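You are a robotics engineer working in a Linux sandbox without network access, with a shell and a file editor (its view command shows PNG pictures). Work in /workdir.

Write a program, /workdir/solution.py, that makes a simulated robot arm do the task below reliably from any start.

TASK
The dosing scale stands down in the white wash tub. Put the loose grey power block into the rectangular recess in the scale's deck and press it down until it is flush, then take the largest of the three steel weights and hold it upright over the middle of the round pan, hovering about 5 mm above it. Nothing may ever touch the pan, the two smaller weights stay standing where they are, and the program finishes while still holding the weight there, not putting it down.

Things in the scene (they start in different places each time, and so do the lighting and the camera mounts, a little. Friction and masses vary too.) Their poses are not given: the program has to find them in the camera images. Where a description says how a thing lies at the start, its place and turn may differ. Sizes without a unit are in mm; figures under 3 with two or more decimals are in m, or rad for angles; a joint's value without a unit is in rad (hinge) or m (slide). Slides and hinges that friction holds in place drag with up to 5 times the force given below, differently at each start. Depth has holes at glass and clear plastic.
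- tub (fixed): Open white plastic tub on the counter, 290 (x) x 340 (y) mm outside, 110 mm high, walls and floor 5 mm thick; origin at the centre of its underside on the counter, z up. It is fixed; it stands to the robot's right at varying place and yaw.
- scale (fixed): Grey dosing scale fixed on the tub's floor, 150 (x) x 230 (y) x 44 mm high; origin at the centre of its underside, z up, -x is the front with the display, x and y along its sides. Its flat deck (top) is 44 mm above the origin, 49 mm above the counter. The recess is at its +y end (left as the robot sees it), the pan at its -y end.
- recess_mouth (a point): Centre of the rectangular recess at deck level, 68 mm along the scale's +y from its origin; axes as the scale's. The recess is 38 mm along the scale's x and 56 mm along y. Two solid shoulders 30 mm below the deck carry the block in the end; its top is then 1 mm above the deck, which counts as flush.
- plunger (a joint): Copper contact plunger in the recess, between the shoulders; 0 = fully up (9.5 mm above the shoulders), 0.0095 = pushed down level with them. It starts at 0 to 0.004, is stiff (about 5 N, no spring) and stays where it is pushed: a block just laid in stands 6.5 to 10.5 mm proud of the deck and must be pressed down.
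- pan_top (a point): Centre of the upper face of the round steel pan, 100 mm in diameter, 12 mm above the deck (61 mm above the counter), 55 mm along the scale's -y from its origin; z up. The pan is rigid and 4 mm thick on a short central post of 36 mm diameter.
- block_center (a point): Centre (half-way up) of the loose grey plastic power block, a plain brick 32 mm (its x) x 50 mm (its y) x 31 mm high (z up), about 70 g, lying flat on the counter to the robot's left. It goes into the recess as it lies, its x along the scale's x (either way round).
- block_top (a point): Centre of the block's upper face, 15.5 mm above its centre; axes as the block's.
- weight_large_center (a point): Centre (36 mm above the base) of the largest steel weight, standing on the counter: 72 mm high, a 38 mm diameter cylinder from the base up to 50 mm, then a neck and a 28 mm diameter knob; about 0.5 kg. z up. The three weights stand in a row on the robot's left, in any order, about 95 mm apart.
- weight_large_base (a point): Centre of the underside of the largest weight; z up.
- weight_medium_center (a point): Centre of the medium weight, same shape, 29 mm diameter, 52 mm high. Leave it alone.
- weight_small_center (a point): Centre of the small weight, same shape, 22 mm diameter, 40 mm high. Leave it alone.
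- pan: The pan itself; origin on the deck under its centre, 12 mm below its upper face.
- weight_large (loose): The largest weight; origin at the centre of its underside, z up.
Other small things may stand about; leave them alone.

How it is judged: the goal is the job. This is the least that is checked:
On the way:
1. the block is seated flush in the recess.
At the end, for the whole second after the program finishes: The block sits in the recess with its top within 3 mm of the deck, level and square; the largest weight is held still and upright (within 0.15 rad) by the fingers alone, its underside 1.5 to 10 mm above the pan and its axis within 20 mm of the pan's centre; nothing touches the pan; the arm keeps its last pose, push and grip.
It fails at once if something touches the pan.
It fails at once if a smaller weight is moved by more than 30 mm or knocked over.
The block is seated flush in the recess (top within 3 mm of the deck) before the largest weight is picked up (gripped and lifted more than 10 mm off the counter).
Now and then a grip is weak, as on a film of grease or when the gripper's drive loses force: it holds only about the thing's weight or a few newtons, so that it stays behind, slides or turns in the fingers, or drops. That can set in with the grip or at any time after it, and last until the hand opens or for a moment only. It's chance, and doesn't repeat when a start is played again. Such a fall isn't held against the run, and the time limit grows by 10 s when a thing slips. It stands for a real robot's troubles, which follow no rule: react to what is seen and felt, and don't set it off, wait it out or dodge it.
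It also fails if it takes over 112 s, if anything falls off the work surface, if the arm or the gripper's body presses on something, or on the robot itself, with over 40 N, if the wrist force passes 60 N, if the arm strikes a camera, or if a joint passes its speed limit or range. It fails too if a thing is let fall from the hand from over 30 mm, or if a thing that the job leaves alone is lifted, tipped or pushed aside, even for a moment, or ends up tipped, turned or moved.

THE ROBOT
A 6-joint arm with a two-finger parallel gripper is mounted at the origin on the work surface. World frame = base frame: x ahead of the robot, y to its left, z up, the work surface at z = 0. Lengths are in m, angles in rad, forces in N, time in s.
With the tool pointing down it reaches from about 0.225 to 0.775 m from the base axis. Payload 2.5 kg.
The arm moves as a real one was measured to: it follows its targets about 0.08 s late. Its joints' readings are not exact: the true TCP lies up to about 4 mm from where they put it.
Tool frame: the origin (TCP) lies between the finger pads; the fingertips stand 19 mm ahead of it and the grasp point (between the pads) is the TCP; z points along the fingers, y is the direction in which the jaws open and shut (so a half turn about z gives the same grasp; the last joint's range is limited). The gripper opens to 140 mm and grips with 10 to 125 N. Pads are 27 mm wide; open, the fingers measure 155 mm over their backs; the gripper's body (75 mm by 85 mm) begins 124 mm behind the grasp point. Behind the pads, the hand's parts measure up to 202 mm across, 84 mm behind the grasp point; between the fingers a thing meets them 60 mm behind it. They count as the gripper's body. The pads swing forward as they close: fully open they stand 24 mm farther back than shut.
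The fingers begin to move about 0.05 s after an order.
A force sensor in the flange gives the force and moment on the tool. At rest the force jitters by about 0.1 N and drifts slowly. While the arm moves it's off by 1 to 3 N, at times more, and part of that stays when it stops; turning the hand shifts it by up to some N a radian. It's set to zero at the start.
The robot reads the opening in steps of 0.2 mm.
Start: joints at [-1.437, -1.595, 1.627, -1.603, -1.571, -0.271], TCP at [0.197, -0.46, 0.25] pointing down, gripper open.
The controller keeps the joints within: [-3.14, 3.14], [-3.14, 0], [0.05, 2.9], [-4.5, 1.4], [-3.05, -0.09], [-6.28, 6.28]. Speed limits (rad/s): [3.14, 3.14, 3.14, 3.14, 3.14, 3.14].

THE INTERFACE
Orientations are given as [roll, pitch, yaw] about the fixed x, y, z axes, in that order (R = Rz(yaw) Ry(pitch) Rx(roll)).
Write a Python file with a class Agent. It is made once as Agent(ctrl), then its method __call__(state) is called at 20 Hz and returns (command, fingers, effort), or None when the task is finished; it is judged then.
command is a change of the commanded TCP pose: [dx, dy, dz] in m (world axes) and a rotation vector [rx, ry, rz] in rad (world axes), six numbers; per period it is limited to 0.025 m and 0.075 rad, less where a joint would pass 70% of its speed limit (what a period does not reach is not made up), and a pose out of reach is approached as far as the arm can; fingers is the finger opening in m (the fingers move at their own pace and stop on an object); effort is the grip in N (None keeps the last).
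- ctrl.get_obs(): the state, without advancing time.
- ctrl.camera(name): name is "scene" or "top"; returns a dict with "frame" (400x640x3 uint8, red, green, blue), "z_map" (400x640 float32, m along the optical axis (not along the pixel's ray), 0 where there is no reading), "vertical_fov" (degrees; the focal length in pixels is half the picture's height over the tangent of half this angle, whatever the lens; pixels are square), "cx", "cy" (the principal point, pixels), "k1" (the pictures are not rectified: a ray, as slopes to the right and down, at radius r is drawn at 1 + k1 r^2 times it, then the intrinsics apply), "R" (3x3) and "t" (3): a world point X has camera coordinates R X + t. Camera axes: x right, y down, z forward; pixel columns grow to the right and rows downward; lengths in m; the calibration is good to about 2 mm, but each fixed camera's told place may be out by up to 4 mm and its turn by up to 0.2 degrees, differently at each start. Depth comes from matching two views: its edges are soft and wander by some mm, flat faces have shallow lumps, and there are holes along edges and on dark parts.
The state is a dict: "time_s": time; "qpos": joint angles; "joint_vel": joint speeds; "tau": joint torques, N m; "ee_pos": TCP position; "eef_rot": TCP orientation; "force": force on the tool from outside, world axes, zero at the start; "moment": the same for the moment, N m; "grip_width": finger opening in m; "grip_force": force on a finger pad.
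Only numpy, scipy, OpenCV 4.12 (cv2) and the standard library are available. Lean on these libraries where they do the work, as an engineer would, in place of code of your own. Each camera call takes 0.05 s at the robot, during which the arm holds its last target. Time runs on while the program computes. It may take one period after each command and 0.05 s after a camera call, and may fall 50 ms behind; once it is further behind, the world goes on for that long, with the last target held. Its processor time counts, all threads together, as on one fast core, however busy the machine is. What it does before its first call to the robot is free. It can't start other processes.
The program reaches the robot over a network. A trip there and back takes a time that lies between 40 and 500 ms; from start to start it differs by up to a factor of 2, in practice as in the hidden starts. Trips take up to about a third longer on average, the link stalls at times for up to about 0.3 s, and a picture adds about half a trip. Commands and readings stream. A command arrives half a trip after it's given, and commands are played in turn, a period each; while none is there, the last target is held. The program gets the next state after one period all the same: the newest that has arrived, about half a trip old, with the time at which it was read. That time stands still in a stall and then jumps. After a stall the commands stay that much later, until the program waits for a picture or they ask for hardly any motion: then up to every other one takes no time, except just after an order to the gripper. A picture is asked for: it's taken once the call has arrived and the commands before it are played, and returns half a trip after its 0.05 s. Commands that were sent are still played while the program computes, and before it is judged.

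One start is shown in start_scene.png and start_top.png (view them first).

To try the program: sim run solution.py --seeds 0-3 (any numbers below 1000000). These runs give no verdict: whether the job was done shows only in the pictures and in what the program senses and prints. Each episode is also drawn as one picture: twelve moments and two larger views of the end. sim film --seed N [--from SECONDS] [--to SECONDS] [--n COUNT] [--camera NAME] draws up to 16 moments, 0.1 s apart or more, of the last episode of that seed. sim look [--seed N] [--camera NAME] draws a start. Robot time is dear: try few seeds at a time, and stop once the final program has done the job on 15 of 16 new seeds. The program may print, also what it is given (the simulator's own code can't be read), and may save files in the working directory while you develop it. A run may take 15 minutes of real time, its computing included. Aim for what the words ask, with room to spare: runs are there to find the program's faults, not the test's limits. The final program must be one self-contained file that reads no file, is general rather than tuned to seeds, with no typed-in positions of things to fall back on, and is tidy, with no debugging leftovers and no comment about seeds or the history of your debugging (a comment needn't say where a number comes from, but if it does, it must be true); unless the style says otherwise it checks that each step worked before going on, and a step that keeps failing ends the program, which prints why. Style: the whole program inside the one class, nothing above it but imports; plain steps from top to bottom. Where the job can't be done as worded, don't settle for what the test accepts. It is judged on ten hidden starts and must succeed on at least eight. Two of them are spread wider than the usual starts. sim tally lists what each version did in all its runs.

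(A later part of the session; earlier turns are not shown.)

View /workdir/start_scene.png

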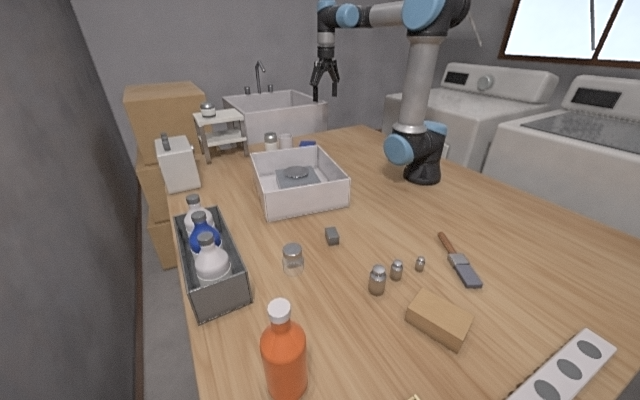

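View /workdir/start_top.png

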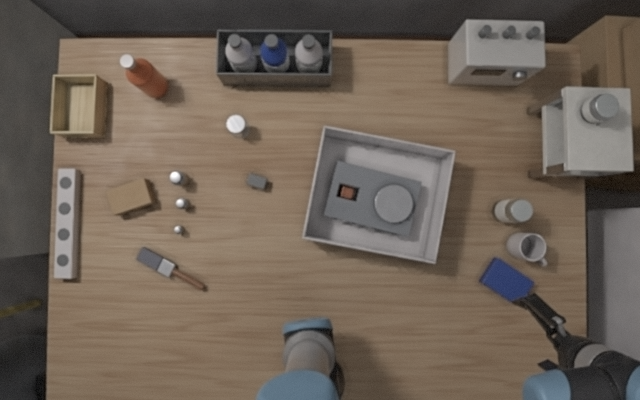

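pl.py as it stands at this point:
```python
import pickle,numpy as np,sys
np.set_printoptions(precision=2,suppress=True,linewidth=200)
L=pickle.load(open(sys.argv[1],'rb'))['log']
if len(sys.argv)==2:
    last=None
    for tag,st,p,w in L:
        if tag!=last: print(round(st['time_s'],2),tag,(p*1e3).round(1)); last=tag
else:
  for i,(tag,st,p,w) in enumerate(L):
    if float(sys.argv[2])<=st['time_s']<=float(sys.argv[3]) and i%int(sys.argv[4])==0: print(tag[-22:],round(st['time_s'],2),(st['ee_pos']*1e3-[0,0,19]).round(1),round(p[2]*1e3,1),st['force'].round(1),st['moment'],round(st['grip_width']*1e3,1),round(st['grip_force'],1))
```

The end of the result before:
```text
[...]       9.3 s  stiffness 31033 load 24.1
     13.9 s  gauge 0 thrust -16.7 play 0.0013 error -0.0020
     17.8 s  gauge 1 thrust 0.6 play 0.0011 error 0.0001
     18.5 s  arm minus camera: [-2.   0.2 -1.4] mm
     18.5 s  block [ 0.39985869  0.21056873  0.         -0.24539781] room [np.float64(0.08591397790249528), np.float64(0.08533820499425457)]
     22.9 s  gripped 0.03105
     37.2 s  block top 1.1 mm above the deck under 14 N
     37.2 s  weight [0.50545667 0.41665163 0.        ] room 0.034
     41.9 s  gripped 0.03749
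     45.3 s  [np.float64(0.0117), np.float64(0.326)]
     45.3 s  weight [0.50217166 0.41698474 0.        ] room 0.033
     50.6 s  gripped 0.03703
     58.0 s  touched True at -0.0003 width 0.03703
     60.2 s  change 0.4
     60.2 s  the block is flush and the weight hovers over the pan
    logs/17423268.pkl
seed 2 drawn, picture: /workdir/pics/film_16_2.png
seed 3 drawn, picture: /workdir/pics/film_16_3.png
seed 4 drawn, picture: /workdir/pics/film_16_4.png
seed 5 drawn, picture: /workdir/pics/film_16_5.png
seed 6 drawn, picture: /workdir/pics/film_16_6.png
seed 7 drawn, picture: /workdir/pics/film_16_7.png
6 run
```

```bash
cd /workdir; python3 pl.py logs/17423268.pkl 41 45 1; python3 pl.py logs/17314334.pkl 6.5 10 2;  python3 pl.py logs/17314334.pkl 33 37.5 2; sim film --seed 7 --from 41.5 --to 45.5 --n 12
```

View /workdir/pics/film_16_7.png

```text
ght/grasp/lower/settle 41.02 [503.4 416.8  29.6] 10.6 [ 1.9 -1.7 -1.3] [-0.04 -0.02  0.  ] 54.1 0.0
ght/grasp/lower/settle 41.07 [503.3 416.8  24. ] 10.6 [ 0.2 -1.9 -0.8] [-0.07 -0.03 -0.01] 54.1 0.0
ght/grasp/lower/settle 41.12 [503.3 416.8  18.5] 10.6 [ 0.6 -2.   0.2] [-0.06 -0.03 -0.  ] 54.1 0.0
ght/grasp/lower/settle 41.17 [503.3 416.7  14.3] 10.6 [ 0.  -1.6 -0.2] [-0.05 -0.02 -0.01] 54.1 0.0
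ght/grasp/lower/settle 41.22 [503.3 416.7  11.8] 10.6 [ 0.6 -1.8  0. ] [-0.04 -0.04 -0.01] 54.1 0.0
ght/grasp/lower/settle 41.27 [503.3 416.7  10.7] 10.6 [ 0.1 -1.4  0.4] [-0.05 -0.03 -0.01] 54.1 0.0
h_weight/grasp/fingers 41.32 [503.3 416.8  10.5] 10.6 [ 0.4 -1.4  0.5] [-0.06 -0.03 -0.01] 54.1 0.0
h_weight/grasp/fingers 41.36 [503.4 416.8  10.5] 10.6 [-0.  -1.3  0.3] [-0.06 -0.02 -0.01] 54.1 0.0
h_weight/grasp/fingers 41.41 [503.4 416.8  10.6] 10.6 [ 0.3 -1.3  0.5] [-0.05 -0.02 -0.01] 54.1 0.0
h_weight/grasp/fingers 41.47 [503.5 416.8  10.6] 10.6 [ 0.3 -1.5  0.5] [-0.06 -0.03 -0.01] 54.1 0.0
h_weight/grasp/fingers 41.52 [503.5 416.9  10.6] 10.6 [ 0.2 -1.5  0.7] [-0.05 -0.03 -0.01] 54.1 0.0
h_weight/grasp/fingers 41.58 [503.5 416.8  10.6] 10.6 [ 0.3 -1.5  0.5] [-0.05 -0.03 -0.01] 54.1 0.0
h_weight/grasp/fingers 41.62 [503.5 416.8  10.6] 10.6 [ 0.2 -1.4  0.6] [-0.05 -0.03 -0.01] 54.1 0.0
h_weight/grasp/fingers 41.65 [503.5 416.9  10.6] 10.6 [ 0.2 -1.2  0.6] [-0.05 -0.02 -0.01] 54.1 0.0
h_weight/grasp/fingers 41.7 [503.5 416.8  10.6] 10.6 [ 8.2 -2.2  2.9] [-0.22 -2.98 -0.03] 44.2 4.7
h_weight/grasp/fingers 41.73 [503.8 416.9  10.9] 10.6 [-5.3 -4.  14.5] [-0.63  1.56 -0.02] 37.5 17.0
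h_weight/grasp/fingers 41.78 [503.7 417.   11. ] 10.6 [ 0.1 -1.4  2.9] [-0.05 -0.09 -0.01] 37.5 15.9
h_weight/grasp/fingers 41.84 [503.7 417.   11. ] 10.6 [ 0.3 -1.4  3.3] [-0.04 -0.09 -0.01] 37.5 16.0
eight/travel/lift/move 41.89 [503.7 417.   11. ] 12.4 [ 0.5 -1.6  3.3] [-0.03 -0.09  0.  ] 37.5 16.0
eight/travel/lift/move 41.94 [503.7 416.9  10.9] 17.4 [ 1.  -1.1  1.4] [ 0.04 -0.3  -0.02] 37.5 15.9
eight/travel/lift/move 42.02 [503.7 416.9  10.9] 25.2 [ 0.9 -1.   1.5] [ 0.04 -0.3  -0.02] 37.5 15.9
eight/travel/lift/move 42.07 [503.7 416.9  10.9] 35.3 [ 1.1 -1.2  1.3] [ 0.04 -0.29 -0.02] 37.5 15.9
eight/travel/lift/move 42.12 [503.7 416.9  10.9] 47.3 [ 1.2 -1.   1.7] [ 0.05 -0.29 -0.03] 37.5 15.9
eight/travel/lift/move 42.17 [503.7 416.9  10.9] 60.6 [ 1.  -1.1  1.5] [ 0.03 -0.29 -0.03] 37.5 15.9
eight/travel/lift/move 42.21 [503.7 416.9  10.9] 74.9 [ 1.  -1.   1.6] [ 0.04 -0.29 -0.03] 37.5 15.9
eight/travel/lift/move 42.26 [503.7 416.9  10.9] 89.6 [ 1.2 -1.   1.7] [ 0.04 -0.3  -0.02] 37.5 15.9
eight/travel/lift/move 42.3 [503.6 416.9  11. ] 104.4 [ 1.  -1.1 -2. ] [ 0.01 -0.26 -0.  ] 37.5 15.6
eight/travel/lift/move 42.35 [503.3 416.7  12.4] 118.6 [-0.1 -1.9 -2.7] [-0.08 -0.11 -0.04] 37.5 14.8
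eight/travel/lift/move 42.42 [503.1 416.6  18.5] 132.0 [-0.3 -1.5 -2.8] [-0.05 -0.15 -0.02] 37.0 14.8
eight/travel/lift/move 42.46 [503.1 416.6  24.9] 143.9 [ 0.2 -0.5 -2.6] [-0.05 -0.08 -0.01] 36.8 14.8
eight/travel/lift/move 42.48 [503.1 416.6  29.5] 154.1 [ 0.3 -1.5 -2.9] [-0.04 -0.01 -0.01] 36.8 14.8
eight/travel/lift/move 42.53 [503.1 416.7  40.3] 161.8 [-0.1 -1.5 -2.6] [-0.02  0.11 -0.01] 36.6 14.8
eight/travel/lift/move 42.62 [503.3 416.8  61.9] 166.9 [ 1.  -0.3 -2.5] [-0.04  0.03 -0.01] 26.5 17.9
eight/travel/lift/move 42.65 [503.4 416.8  71.4] 168.6 [ 1.5 -1.1 -2. ] [-0.    0.01 -0.01] 22.5 0.0
again/travel/lift/move 42.66 [503.4 416.8  73.8] 168.6 [ 1.3 -1.4 -1.9] [-0.05 -0.03 -0.  ] 19.1 0.0
look_again/travel/move 42.71 [503.5 416.9  88.5] 168.6 [ 0.7 -0.3 -0.1] [-0.05  0.   -0.  ] 1.8 0.0
look_again/travel/move 42.82 [503.5 416.9 115.7] 168.6 [-0.4 -0.7 -0.5] [-0.05  0.   -0.01] 0.0 0.0
look_again/travel/move 42.85 [503.6 416.9 124.3] 168.6 [-1.  -1.5  0.5] [-0.05 -0.01 -0.01] 0.0 0.0
look_again/travel/move 42.9 [503.7 417.  137. ] 168.6 [-0.7 -1.4  1.3] [-0.03 -0.01 -0.01] 0.0 0.0
look_again/travel/move 42.96 [503.7 417.  149.8] 168.6 [ 0.7 -1.6  0.6] [-0.03 -0.02 -0.01] 0.0 0.0
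look_again/travel/move 43.01 [503.8 417.  158.6] 168.6 [ 0.4 -1.1  1.1] [-0.04 -0.01 -0.  ] 0.0 0.0
look_again/travel/move 43.06 [503.8 417.  164.7] 168.6 [ 0.3 -1.1  2.5] [-0.05 -0.03 -0.  ] 0.0 0.0
look_again/travel/move 43.11 [503.8 416.9 167.9] 168.6 [ 0.8 -1.3  1.5] [-0.   -0.05 -0.  ] 0.0 0.0
look_again/travel/move 43.16 [503.4 416.4 168.8] 168.6 [ 0.1 -1.4  0.8] [-0.08  0.01 -0.01] 0.0 0.0
look_again/travel/move 43.21 [503.1 415.9 168.8] 168.6 [0.8 0.  0. ] [ 0.08 -0.09 -0.01] 0.0 0.0
look_again/travel/move 43.27 [501.7 413.6 168.6] 168.6 [ 1.  -0.9 -0.3] [ 0.08 -0.08 -0.01] 0.0 0.0
look_again/travel/move 43.31 [500.2 410.7 168.5] 168.6 [ 0.6 -0.8  0.4] [ 0.08 -0.08 -0.01] 0.0 0.0
look_again/travel/move 43.35 [498.  406.8 168.5] 168.6 [ 0.5 -0.5  0. ] [ 0.09 -0.09 -0.01] 0.0 0.0
look_again/travel/move 43.36 [497.5 405.8 168.5] 168.6 [ 0.4  0.2 -0.2] [ 0.08 -0.07  0.  ] 0.0 0.0
look_again/travel/move 43.36 [497.5 405.8 168.5] 168.6 [ 0.4  0.2 -0.2] [ 0.08 -0.07  0.  ] 0.0 0.0
look_again/travel/move 43.36 [497.5 405.8 168.5] 168.6 [ 0.4  0.2 -0.2] [ 0.08 -0.07  0.  ] 0.0 0.0
look_again/travel/move 43.36 [497.5 405.8 168.5] 168.6 [ 0.4  0.2 -0.2] [ 0.08 -0.07  0.  ] 0.0 0.0
look_again/travel/move 43.6 [475.  364.  168.6] 168.6 [ 0.8 -1.1 -1.3] [ 0.06 -0.05 -0.01] 0.0 0.0
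look_again/travel/move 43.65 [468.9 352.9 168.6] 168.6 [-0.2 -5.7 -1.7] [-0.64  0.24  0.01] 0.0 0.0
look_again/travel/move 43.7 [465.8 347.3 168.9] 168.6 [-0.3 -2.8 -0.2] [-0.34  0.16 -0.  ] 0.0 0.0
look_again/travel/move 43.75 [465.1 345.7 169. ] 168.6 [ 0.6 -1.1  0.7] [-0.1   0.01  0.  ] 0.0 0.0
look_again/travel/move 43.78 [464.3 344.1 169. ] 168.6 [3.5 4.2 0.8] [ 0.6  -0.37 -0.01] 0.0 0.0
look_again/travel/move 43.83 [459.8 335.9 168.6] 168.6 [1.8 1.1 0.2] [ 0.28 -0.2   0.  ] 0.0 0.0
look_again/travel/move 43.88 [454.3 325.7 168.5] 168.6 [ 0.7  0.1 -0.1] [ 0.11 -0.1  -0.01] 0.0 0.0
look_again/travel/move 43.92 [448.1 314.2 168.5] 168.6 [ 1.7 -1.  -1.1] [ 0.05 -0.07  0.  ] 0.0 0.0
look_again/travel/move 43.97 [440.2 299.6 168.6] 168.6 [ 0.7 -0.8 -0.5] [ 0.01 -0.05  0.01] 0.0 0.0
look_again/travel/move 44.03 [429.3 279.2 168.8] 168.6 [-0.  -0.6 -1.5] [-0.01 -0.04  0.  ] 0.0 0.0
look_again/travel/move 44.12 [413.5 250.1 168.8] 168.6 [-0.3 -2.6  0. ] [-0.02 -0.03 -0.01] 0.0 0.0
look_again/travel/move 44.16 [407.7 239.3 168.9] 168.6 [ 1.6 -0.7 -0.2] [-0.03 -0.04 -0.  ] 0.0 0.0
look_again/travel/move 44.19 [401.8 228.4 168.9] 168.6 [ 0.5 -0.8 -1.2] [-0.06 -0.02 -0.01] 0.0 0.0
look_again/travel/move 44.24 [393.  212.  168.9] 168.6 [ 0.8 -1.1 -2.1] [-0.03 -0.03 -0.  ] 0.0 0.0
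look_again/travel/move 44.31 [381.1 190.1 168.9] 168.6 [ 0.  -1.8 -0.2] [-0.05 -0.02 -0.01] 0.0 0.0
look_again/travel/move 44.38 [369.4 168.4 168.9] 168.6 [ 0.2 -1.8  0.7] [-0.06  0.   -0.02] 0.0 0.0
look_again/travel/move 44.42 [360.7 152.4 168.9] 168.6 [ 0.1 -0.4  1.6] [-0.05 -0.01 -0.  ] 0.0 0.0
look_again/travel/move 44.45 [356.5 144.5 168.9] 168.6 [ 0.7 -2.7  0.7] [-0.09 -0.03 -0.01] 0.0 0.0
look_again/travel/move 44.5 [348.1 129.  168.9] 168.6 [-0.8 -1.2  0.5] [-0.08 -0.01 -0.01] 0.0 0.0
look_again/travel/move 44.55 [339.9 113.9 168.9] 168.6 [ 1.7 -1.2  0.1] [-0.09 -0.    0.  ] 0.0 0.0
look_again/travel/move 44.6 [332.1  99.4 168.9] 168.6 [ 0.7 -0.7  1.2] [-0.08  0.   -0.01] 0.0 0.0
look_again/settle 44.65 [324.5  85.5 168.8] 168.6 [-0.2 -1.3  0.5] [-0.1   0.01 -0.01] 0.0 0.0
look_again/settle 44.7 [317.4  72.4 168.8] 168.6 [-0.1 -2.1 -0.8] [-0.1   0.03 -0.01] 0.0 0.0
look_again/settle 44.74 [311.8  62.1 168.8] 168.6 [ 0.9 -1.5 -0.2] [-0.12  0.01  0.  ] 0.0 0.0
look_again/settle 44.79 [305.5  50.5 168.8] 168.6 [ 0.1 -0.8 -0.9] [-0.1   0.03 -0.  ] 0.0 0.0
look_again/settle 44.86 [298.   36.6 168.8] 168.6 [-0.1 -1.3  0.6] [-0.14  0.05 -0.  ] 0.0 0.0
look_again/settle 44.91 [293.   27.4 168.7] 168.6 [-0.4 -1.1 -0. ] [-0.15  0.04 -0.  ] 0.0 0.0
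look_again/settle 44.98 [287.3  17.1 168.7] 168.6 [-0.8 -1.7 -0.6] [-0.15  0.06 -0.01] 0.0 0.0
gauge_deck/push 6.58 [ 624.5 -195.3   52.4] 51.4 [ 0.   3.1 -0.2] [ 0.07  0.01 -0.01] 0.0 0.0
gauge_deck/push 6.62 [ 624.5 -195.3   52.2] 51.2 [-0.1  2.8  0.3] [ 0.07 -0.01 -0.02] 0.0 0.0
gauge_deck/push 6.78 [ 624.5 -195.3   52. ] 51.0 [-0.1  2.7  0.2] [ 0.08 -0.01 -0.01] 0.0 0.0
gauge_deck/push 6.89 [ 624.5 -195.3   51.9] 50.9 [0.1 2.6 0.4] [ 0.06 -0.01 -0.01] 0.0 0.0
gauge_deck/push 6.97 [ 624.5 -195.3   51.7] 50.7 [0.2 2.4 0. ] [ 0.06 -0.01 -0.01] 0.0 0.0
gauge_deck/push 7.09 [ 624.5 -195.3   51.4] 50.4 [-0.   2.3  0.2] [ 0.06 -0.01 -0.02] 0.0 0.0
gauge_deck/push 7.2 [ 624.5 -195.3   51. ] 50.0 [0.3 2.4 0.2] [ 0.06 -0.01 -0.01] 0.0 0.0
gauge_deck/push 7.26 [ 624.5 -195.3   51. ] 50.0 [0.4 2.6 0.5] [ 0.06 -0.01 -0.02] 0.0 0.0
gauge_deck/push 7.38 [ 624.5 -195.3   50.9] 49.9 [0.3 2.7 0.1] [ 0.06 -0.02 -0.01] 0.0 0.0
gauge_deck/push 7.46 [ 624.6 -195.3   50.6] 49.6 [0.3 2.8 0.2] [ 0.06 -0.01 -0.02] 0.0 0.0
gauge_deck/push 7.6 [ 624.5 -195.3   50.2] 49.2 [ 0.3  2.7 -0. ] [ 0.07 -0.01 -0.01] 0.0 0.0
gauge_deck/push 7.67 [ 624.5 -195.3   50. ] 49.0 [ 0.1  2.7 -0.2] [ 0.07  0.   -0.01] 0.0 0.0
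gauge_deck/push 7.8 [ 624.5 -195.3   49.9] 48.9 [ 0.2  2.9 -0.2] [ 0.07 -0.01 -0.02] 0.0 0.0
gauge_deck/push 7.9 [ 624.5 -195.3   49.8] 48.8 [ 0.5  3.  -0.4] [ 0.07 -0.02 -0.02] 0.0 0.0
gauge_deck/push 8.0 [ 624.5 -195.3   49.5] 48.5 [ 0.1  3.1 -0.3] [ 0.07 -0.   -0.02] 0.0 0.0
gauge_deck/push 8.1 [ 624.5 -195.3   49.2] 48.2 [ 0.1  2.9 -0.4] [ 0.07 -0.01 -0.01] 0.0 0.0
gauge_deck/push 8.19 [ 624.5 -195.3   49. ] 48.0 [ 0.2  3.2 -0.3] [ 0.08 -0.02 -0.02] 0.0 0.0
gauge_deck/push 8.28 [ 624.5 -195.3   48.9] 47.9 [ 0.2  3.3 -0. ] [ 0.09 -0.01 -0.01] 0.0 0.0
gauge_deck/push 8.39 [ 624.5 -195.3   48.7] 47.7 [ 0.2  3.6 -0.4] [ 0.08 -0.02 -0.02] 0.0 0.0
gauge_deck/push 8.5 [ 624.6 -195.3   48.5] 47.5 [-1.6  4.3  4.1] [ 0.35  0.58 -0.04] 0.0 2.2
gauge_deck/pause 8.6 [ 624.6 -195.3   48.5] 47.5 [-2.4  4.4  5.9] [ 0.5   0.9  -0.03] 0.0 3.2
gauge_deck/pause 8.7 [ 624.6 -195.3   48.4] 47.5 [-2.9  5.   7.3] [ 0.61  1.14 -0.05] 0.0 3.9
gauge_deck/pause 8.78 [ 624.6 -195.3   48.4] 47.5 [-3.4  5.3  8.8] [ 0.67  1.3  -0.04] 0.0 4.5
gauge_deck/pause 8.89 [ 624.6 -195.3   48.4] 47.5 [-5.3  5.7 11.8] [ 0.89  1.76 -0.05] 0.0 6.0
gauge_deck/pause 8.97 [ 624.6 -195.3   48.4] 47.5 [-5.   5.5 11.9] [ 0.9   1.81 -0.04] 0.0 6.1
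gauge_deck/pause 9.1 [ 624.6 -195.3   48.4] 47.5 [-4.8  5.9 11.9] [ 0.9   1.79 -0.04] 0.0 6.0
gauge_deck/pause 9.19 [ 624.6 -195.3   48.4] 47.5 [-4.9  5.4 11.7] [ 0.89  1.8  -0.04] 0.0 6.0
gauge_deck/feel 9.29 [ 624.6 -195.3   48.4] 47.5 [-5.   5.7 11.9] [ 0.89  1.81 -0.03] 0.0 6.0
gauge_deck/feel 9.4 [ 624.6 -195.3   48.4] 47.5 [-4.9  5.5 11.6] [ 0.9   1.81 -0.03] 0.0 6.0
gauge_deck/lift/move 9.5 [ 624.6 -195.3   48.4] 48.5 [-4.9  5.5 11.8] [ 0.89  1.81 -0.04] 0.0 6.0
gauge_deck/lift/move 9.6 [ 624.6 -195.3   48.4] 51.4 [-5.   5.7 11.6] [ 0.9   1.79 -0.04] 0.0 6.0
gauge_recess/move 9.68 [ 624.6 -195.3   48.4] 51.4 [-4.9  5.7 11.8] [ 0.9   1.8  -0.05] 0.0 6.0
gauge_recess/move 9.76 [ 624.6 -195.3   48.4] 51.4 [-4.9  5.5 11.5] [ 0.89  1.81 -0.04] 0.0 6.0
gauge_recess/move 9.82 [ 624.6 -195.3   48.4] 51.4 [-4.8  5.4 11.8] [ 0.89  1.81 -0.03] 0.0 6.0
gauge_recess/move 9.94 [ 624.5 -195.3   48.7] 51.4 [ 0.3  3.1 -0.7] [ 0.07 -0.02 -0.02] 0.0 0.0
press_block/push 33.03 [ 669.5 -207.4   57. ] 53.8 [-0.5  2.9  0.2] [ 0.07  0.01 -0.01] 0.0 0.0
press_block/push 33.2 [ 669.5 -207.4   56. ] 53.2 [-0.5  2.7  0.3] [0.07 0.01 0.01] 0.0 0.0
press_block/push 33.27 [ 669.5 -207.4   55.4] 52.4 [-0.5  2.4  0.2] [0.08 0.01 0.  ] 0.0 0.0
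press_block/push 33.39 [ 669.6 -207.5   54.8] 51.6 [-1.7  3.1  6. ] [ 0.23  0.49 -0.01] 0.0 3.0
press_block/push 33.48 [ 669.8 -207.6   54.8] 51.6 [-2.4  4.   8.7] [ 0.33  0.69 -0.  ] 0.0 4.4
press_block/push 33.59 [ 669.9 -207.6   54.7] 51.5 [-2.4  3.9  9.4] [ 0.36  0.74 -0.02] 0.0 4.8
press_block/push 33.67 [ 669.9 -207.6   54.4] 51.2 [-2.1  3.8  9.6] [ 0.36  0.75 -0.01] 0.0 4.9
press_block/push 33.79 [ 669.9 -207.6   53.5] 50.4 [-2.   3.7 10. ] [ 0.35  0.72 -0.01] 0.0 4.9
press_block/push 33.84 [ 669.9 -207.6   53.1] 49.9 [-1.9  3.8  9.9] [ 0.35  0.71 -0.01] 0.0 4.9
press_block/push 33.84 [ 669.9 -207.6   53.1] 49.9 [-1.9  3.8  9.9] [ 0.35  0.71 -0.01] 0.0 4.9
press_block/push 34.09 [ 669.9 -207.6   52.5] 49.5 [-2.1  3.9  9.6] [ 0.33  0.7  -0.01] 0.0 4.8
press_block/push 34.2 [ 669.9 -207.6   52.5] 49.3 [-2.1  3.6  9.9] [ 0.34  0.71 -0.02] 0.0 4.8
press_block/push 34.3 [ 669.9 -207.6   52.4] 49.2 [-2.4  3.4 10.1] [ 0.36  0.75 -0.02] 0.0 4.8
press_block/push 34.38 [ 669.9 -207.6   52. ] 48.8 [-2.2  3.5  9.9] [ 0.35  0.75 -0.01] 0.0 4.9
press_block/push 34.47 [ 669.9 -207.6   51.3] 48.8 [-2.4  4.   9.3] [ 0.35  0.73 -0.  ] 0.0 4.9
press_block/push 34.58 [ 669.9 -207.6   50.9] 48.8 [-2.2  3.7 10.1] [ 0.36  0.76 -0.01] 0.0 4.8
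press_block/push 34.69 [ 669.9 -207.6   50.4] 48.8 [-2.1  3.8  9.8] [ 0.34  0.69 -0.01] 0.0 4.8
press_block/push 34.79 [ 669.9 -207.6   50. ] 48.8 [-2.4  3.7  9.6] [ 0.36  0.73 -0.  ] 0.0 4.8
press_block/push 34.89 [ 669.9 -207.6   49.8] 48.8 [-2.   3.7  9.5] [0.34 0.72 0.  ] 0.0 4.8
press_block/push 35.01 [ 669.9 -207.6   49.8] 48.8 [-2.2  3.3  9.4] [ 0.35  0.73 -0.01] 0.0 4.8
press_block/push 35.1 [ 669.9 -207.6   49.8] 48.8 [-2.2  3.9  9.5] [ 0.34  0.72 -0.  ] 0.0 4.8
press_block/push 35.18 [ 669.9 -207.6   49.8] 48.8 [-2.4  3.6  9.6] [ 0.34  0.71 -0.  ] 0.0 4.8
press_block/push 35.3 [ 669.9 -207.6   49.8] 48.8 [-2.4  3.6  9.5] [ 0.34  0.72 -0.01] 0.0 4.8
press_block/push 35.41 [ 669.9 -207.6   49.8] 48.8 [-2.6  3.6  9.4] [ 0.34  0.71 -0.  ] 0.0 4.8
press_block/feel 35.48 [ 669.9 -207.6   49.8] 48.8 [-2.4  3.5  9.5] [ 0.34  0.72 -0.01] 0.0 4.8
press_block/feel 35.59 [ 669.9 -207.6   49.8] 48.8 [-2.4  3.3  9.3] [ 0.35  0.72 -0.  ] 0.0 4.8
press_block/push/feel 35.7 [ 669.9 -207.6   49.8] 48.8 [-2.3  3.4  9.5] [0.34 0.72 0.  ] 0.0 4.8
press_block/push/feel 35.8 [ 669.9 -207.6   49.8] 48.8 [-2.2  3.8  9.3] [ 0.34  0.72 -0.01] 0.0 4.8
press_block/push 35.9 [ 669.9 -207.6   49.8] 48.4 [-2.5  3.6  9.7] [ 0.34  0.72 -0.01] 0.0 4.8
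press_block/push 36.0 [ 669.9 -207.6   49.8] 48.4 [-2.2  3.7  9.4] [0.34 0.73 0.  ] 0.0 4.8
press_block/push 36.08 [ 669.9 -207.6   49.8] 48.4 [-2.3  3.5  9.7] [ 0.34  0.72 -0.  ] 0.0 4.8
press_block/push 36.16 [ 669.9 -207.6   49.8] 48.4 [-2.2  3.7  9.3] [ 0.35  0.72 -0.01] 0.0 4.8
press_block/push 36.28 [ 669.9 -207.6   49.6] 48.4 [-2.3  3.8  9.9] [ 0.36  0.77 -0.01] 0.0 4.8
press_block/push 36.33 [ 669.9 -207.6   49.5] 48.4 [-2.9  4.2 11.3] [ 0.47  0.88 -0.01] 0.0 5.6
press_block/push 36.48 [ 669.9 -207.6   49.5] 48.4 [-2.9  4.  11.2] [ 0.49  0.92 -0.01] 0.0 5.6
press_block/push 36.55 [ 669.9 -207.6   49.5] 48.4 [-2.8  4.2 11.1] [ 0.48  0.92 -0.01] 0.0 5.6
press_block/push 36.7 [ 669.9 -207.6   49.5] 48.4 [-2.7  4.1 10.9] [ 0.49  0.91 -0.01] 0.0 5.6
press_block/push 36.81 [ 669.9 -207.6   49.5] 48.4 [-2.8  3.9 11.1] [ 0.48  0.9  -0.  ] 0.0 5.6
press_block/push 36.89 [ 669.9 -207.6   49.5] 48.4 [-2.8  4.  11.1] [ 0.48  0.92 -0.02] 0.0 5.6
press_block/push 36.99 [ 669.9 -207.6   49.5] 48.4 [-2.9  4.  11.2] [ 0.47  0.92 -0.01] 0.0 5.6
press_block/feel 37.1 [ 669.9 -207.6   49.5] 48.4 [-2.7  3.9 11. ] [ 0.47  0.93 -0.01] 0.0 5.6
press_block/feel 37.17 [ 669.9 -207.6   49.5] 48.4 [-3.  4. 11.] [ 0.48  0.92 -0.02] 0.0 5.6
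grasp/travel/lift/move 37.27 [ 669.9 -207.6   49.5] 55.1 [-2.9  4.1 11.2] [ 0.48  0.92 -0.  ] 0.0 5.6
grasp/travel/lift/move 37.27 [ 669.9 -207.6   49.5] 72.4 [-2.9  4.1 11.2] [ 0.48  0.92 -0.  ] 0.0 5.6
picture: /workdir/pics/part_0_7.png
```

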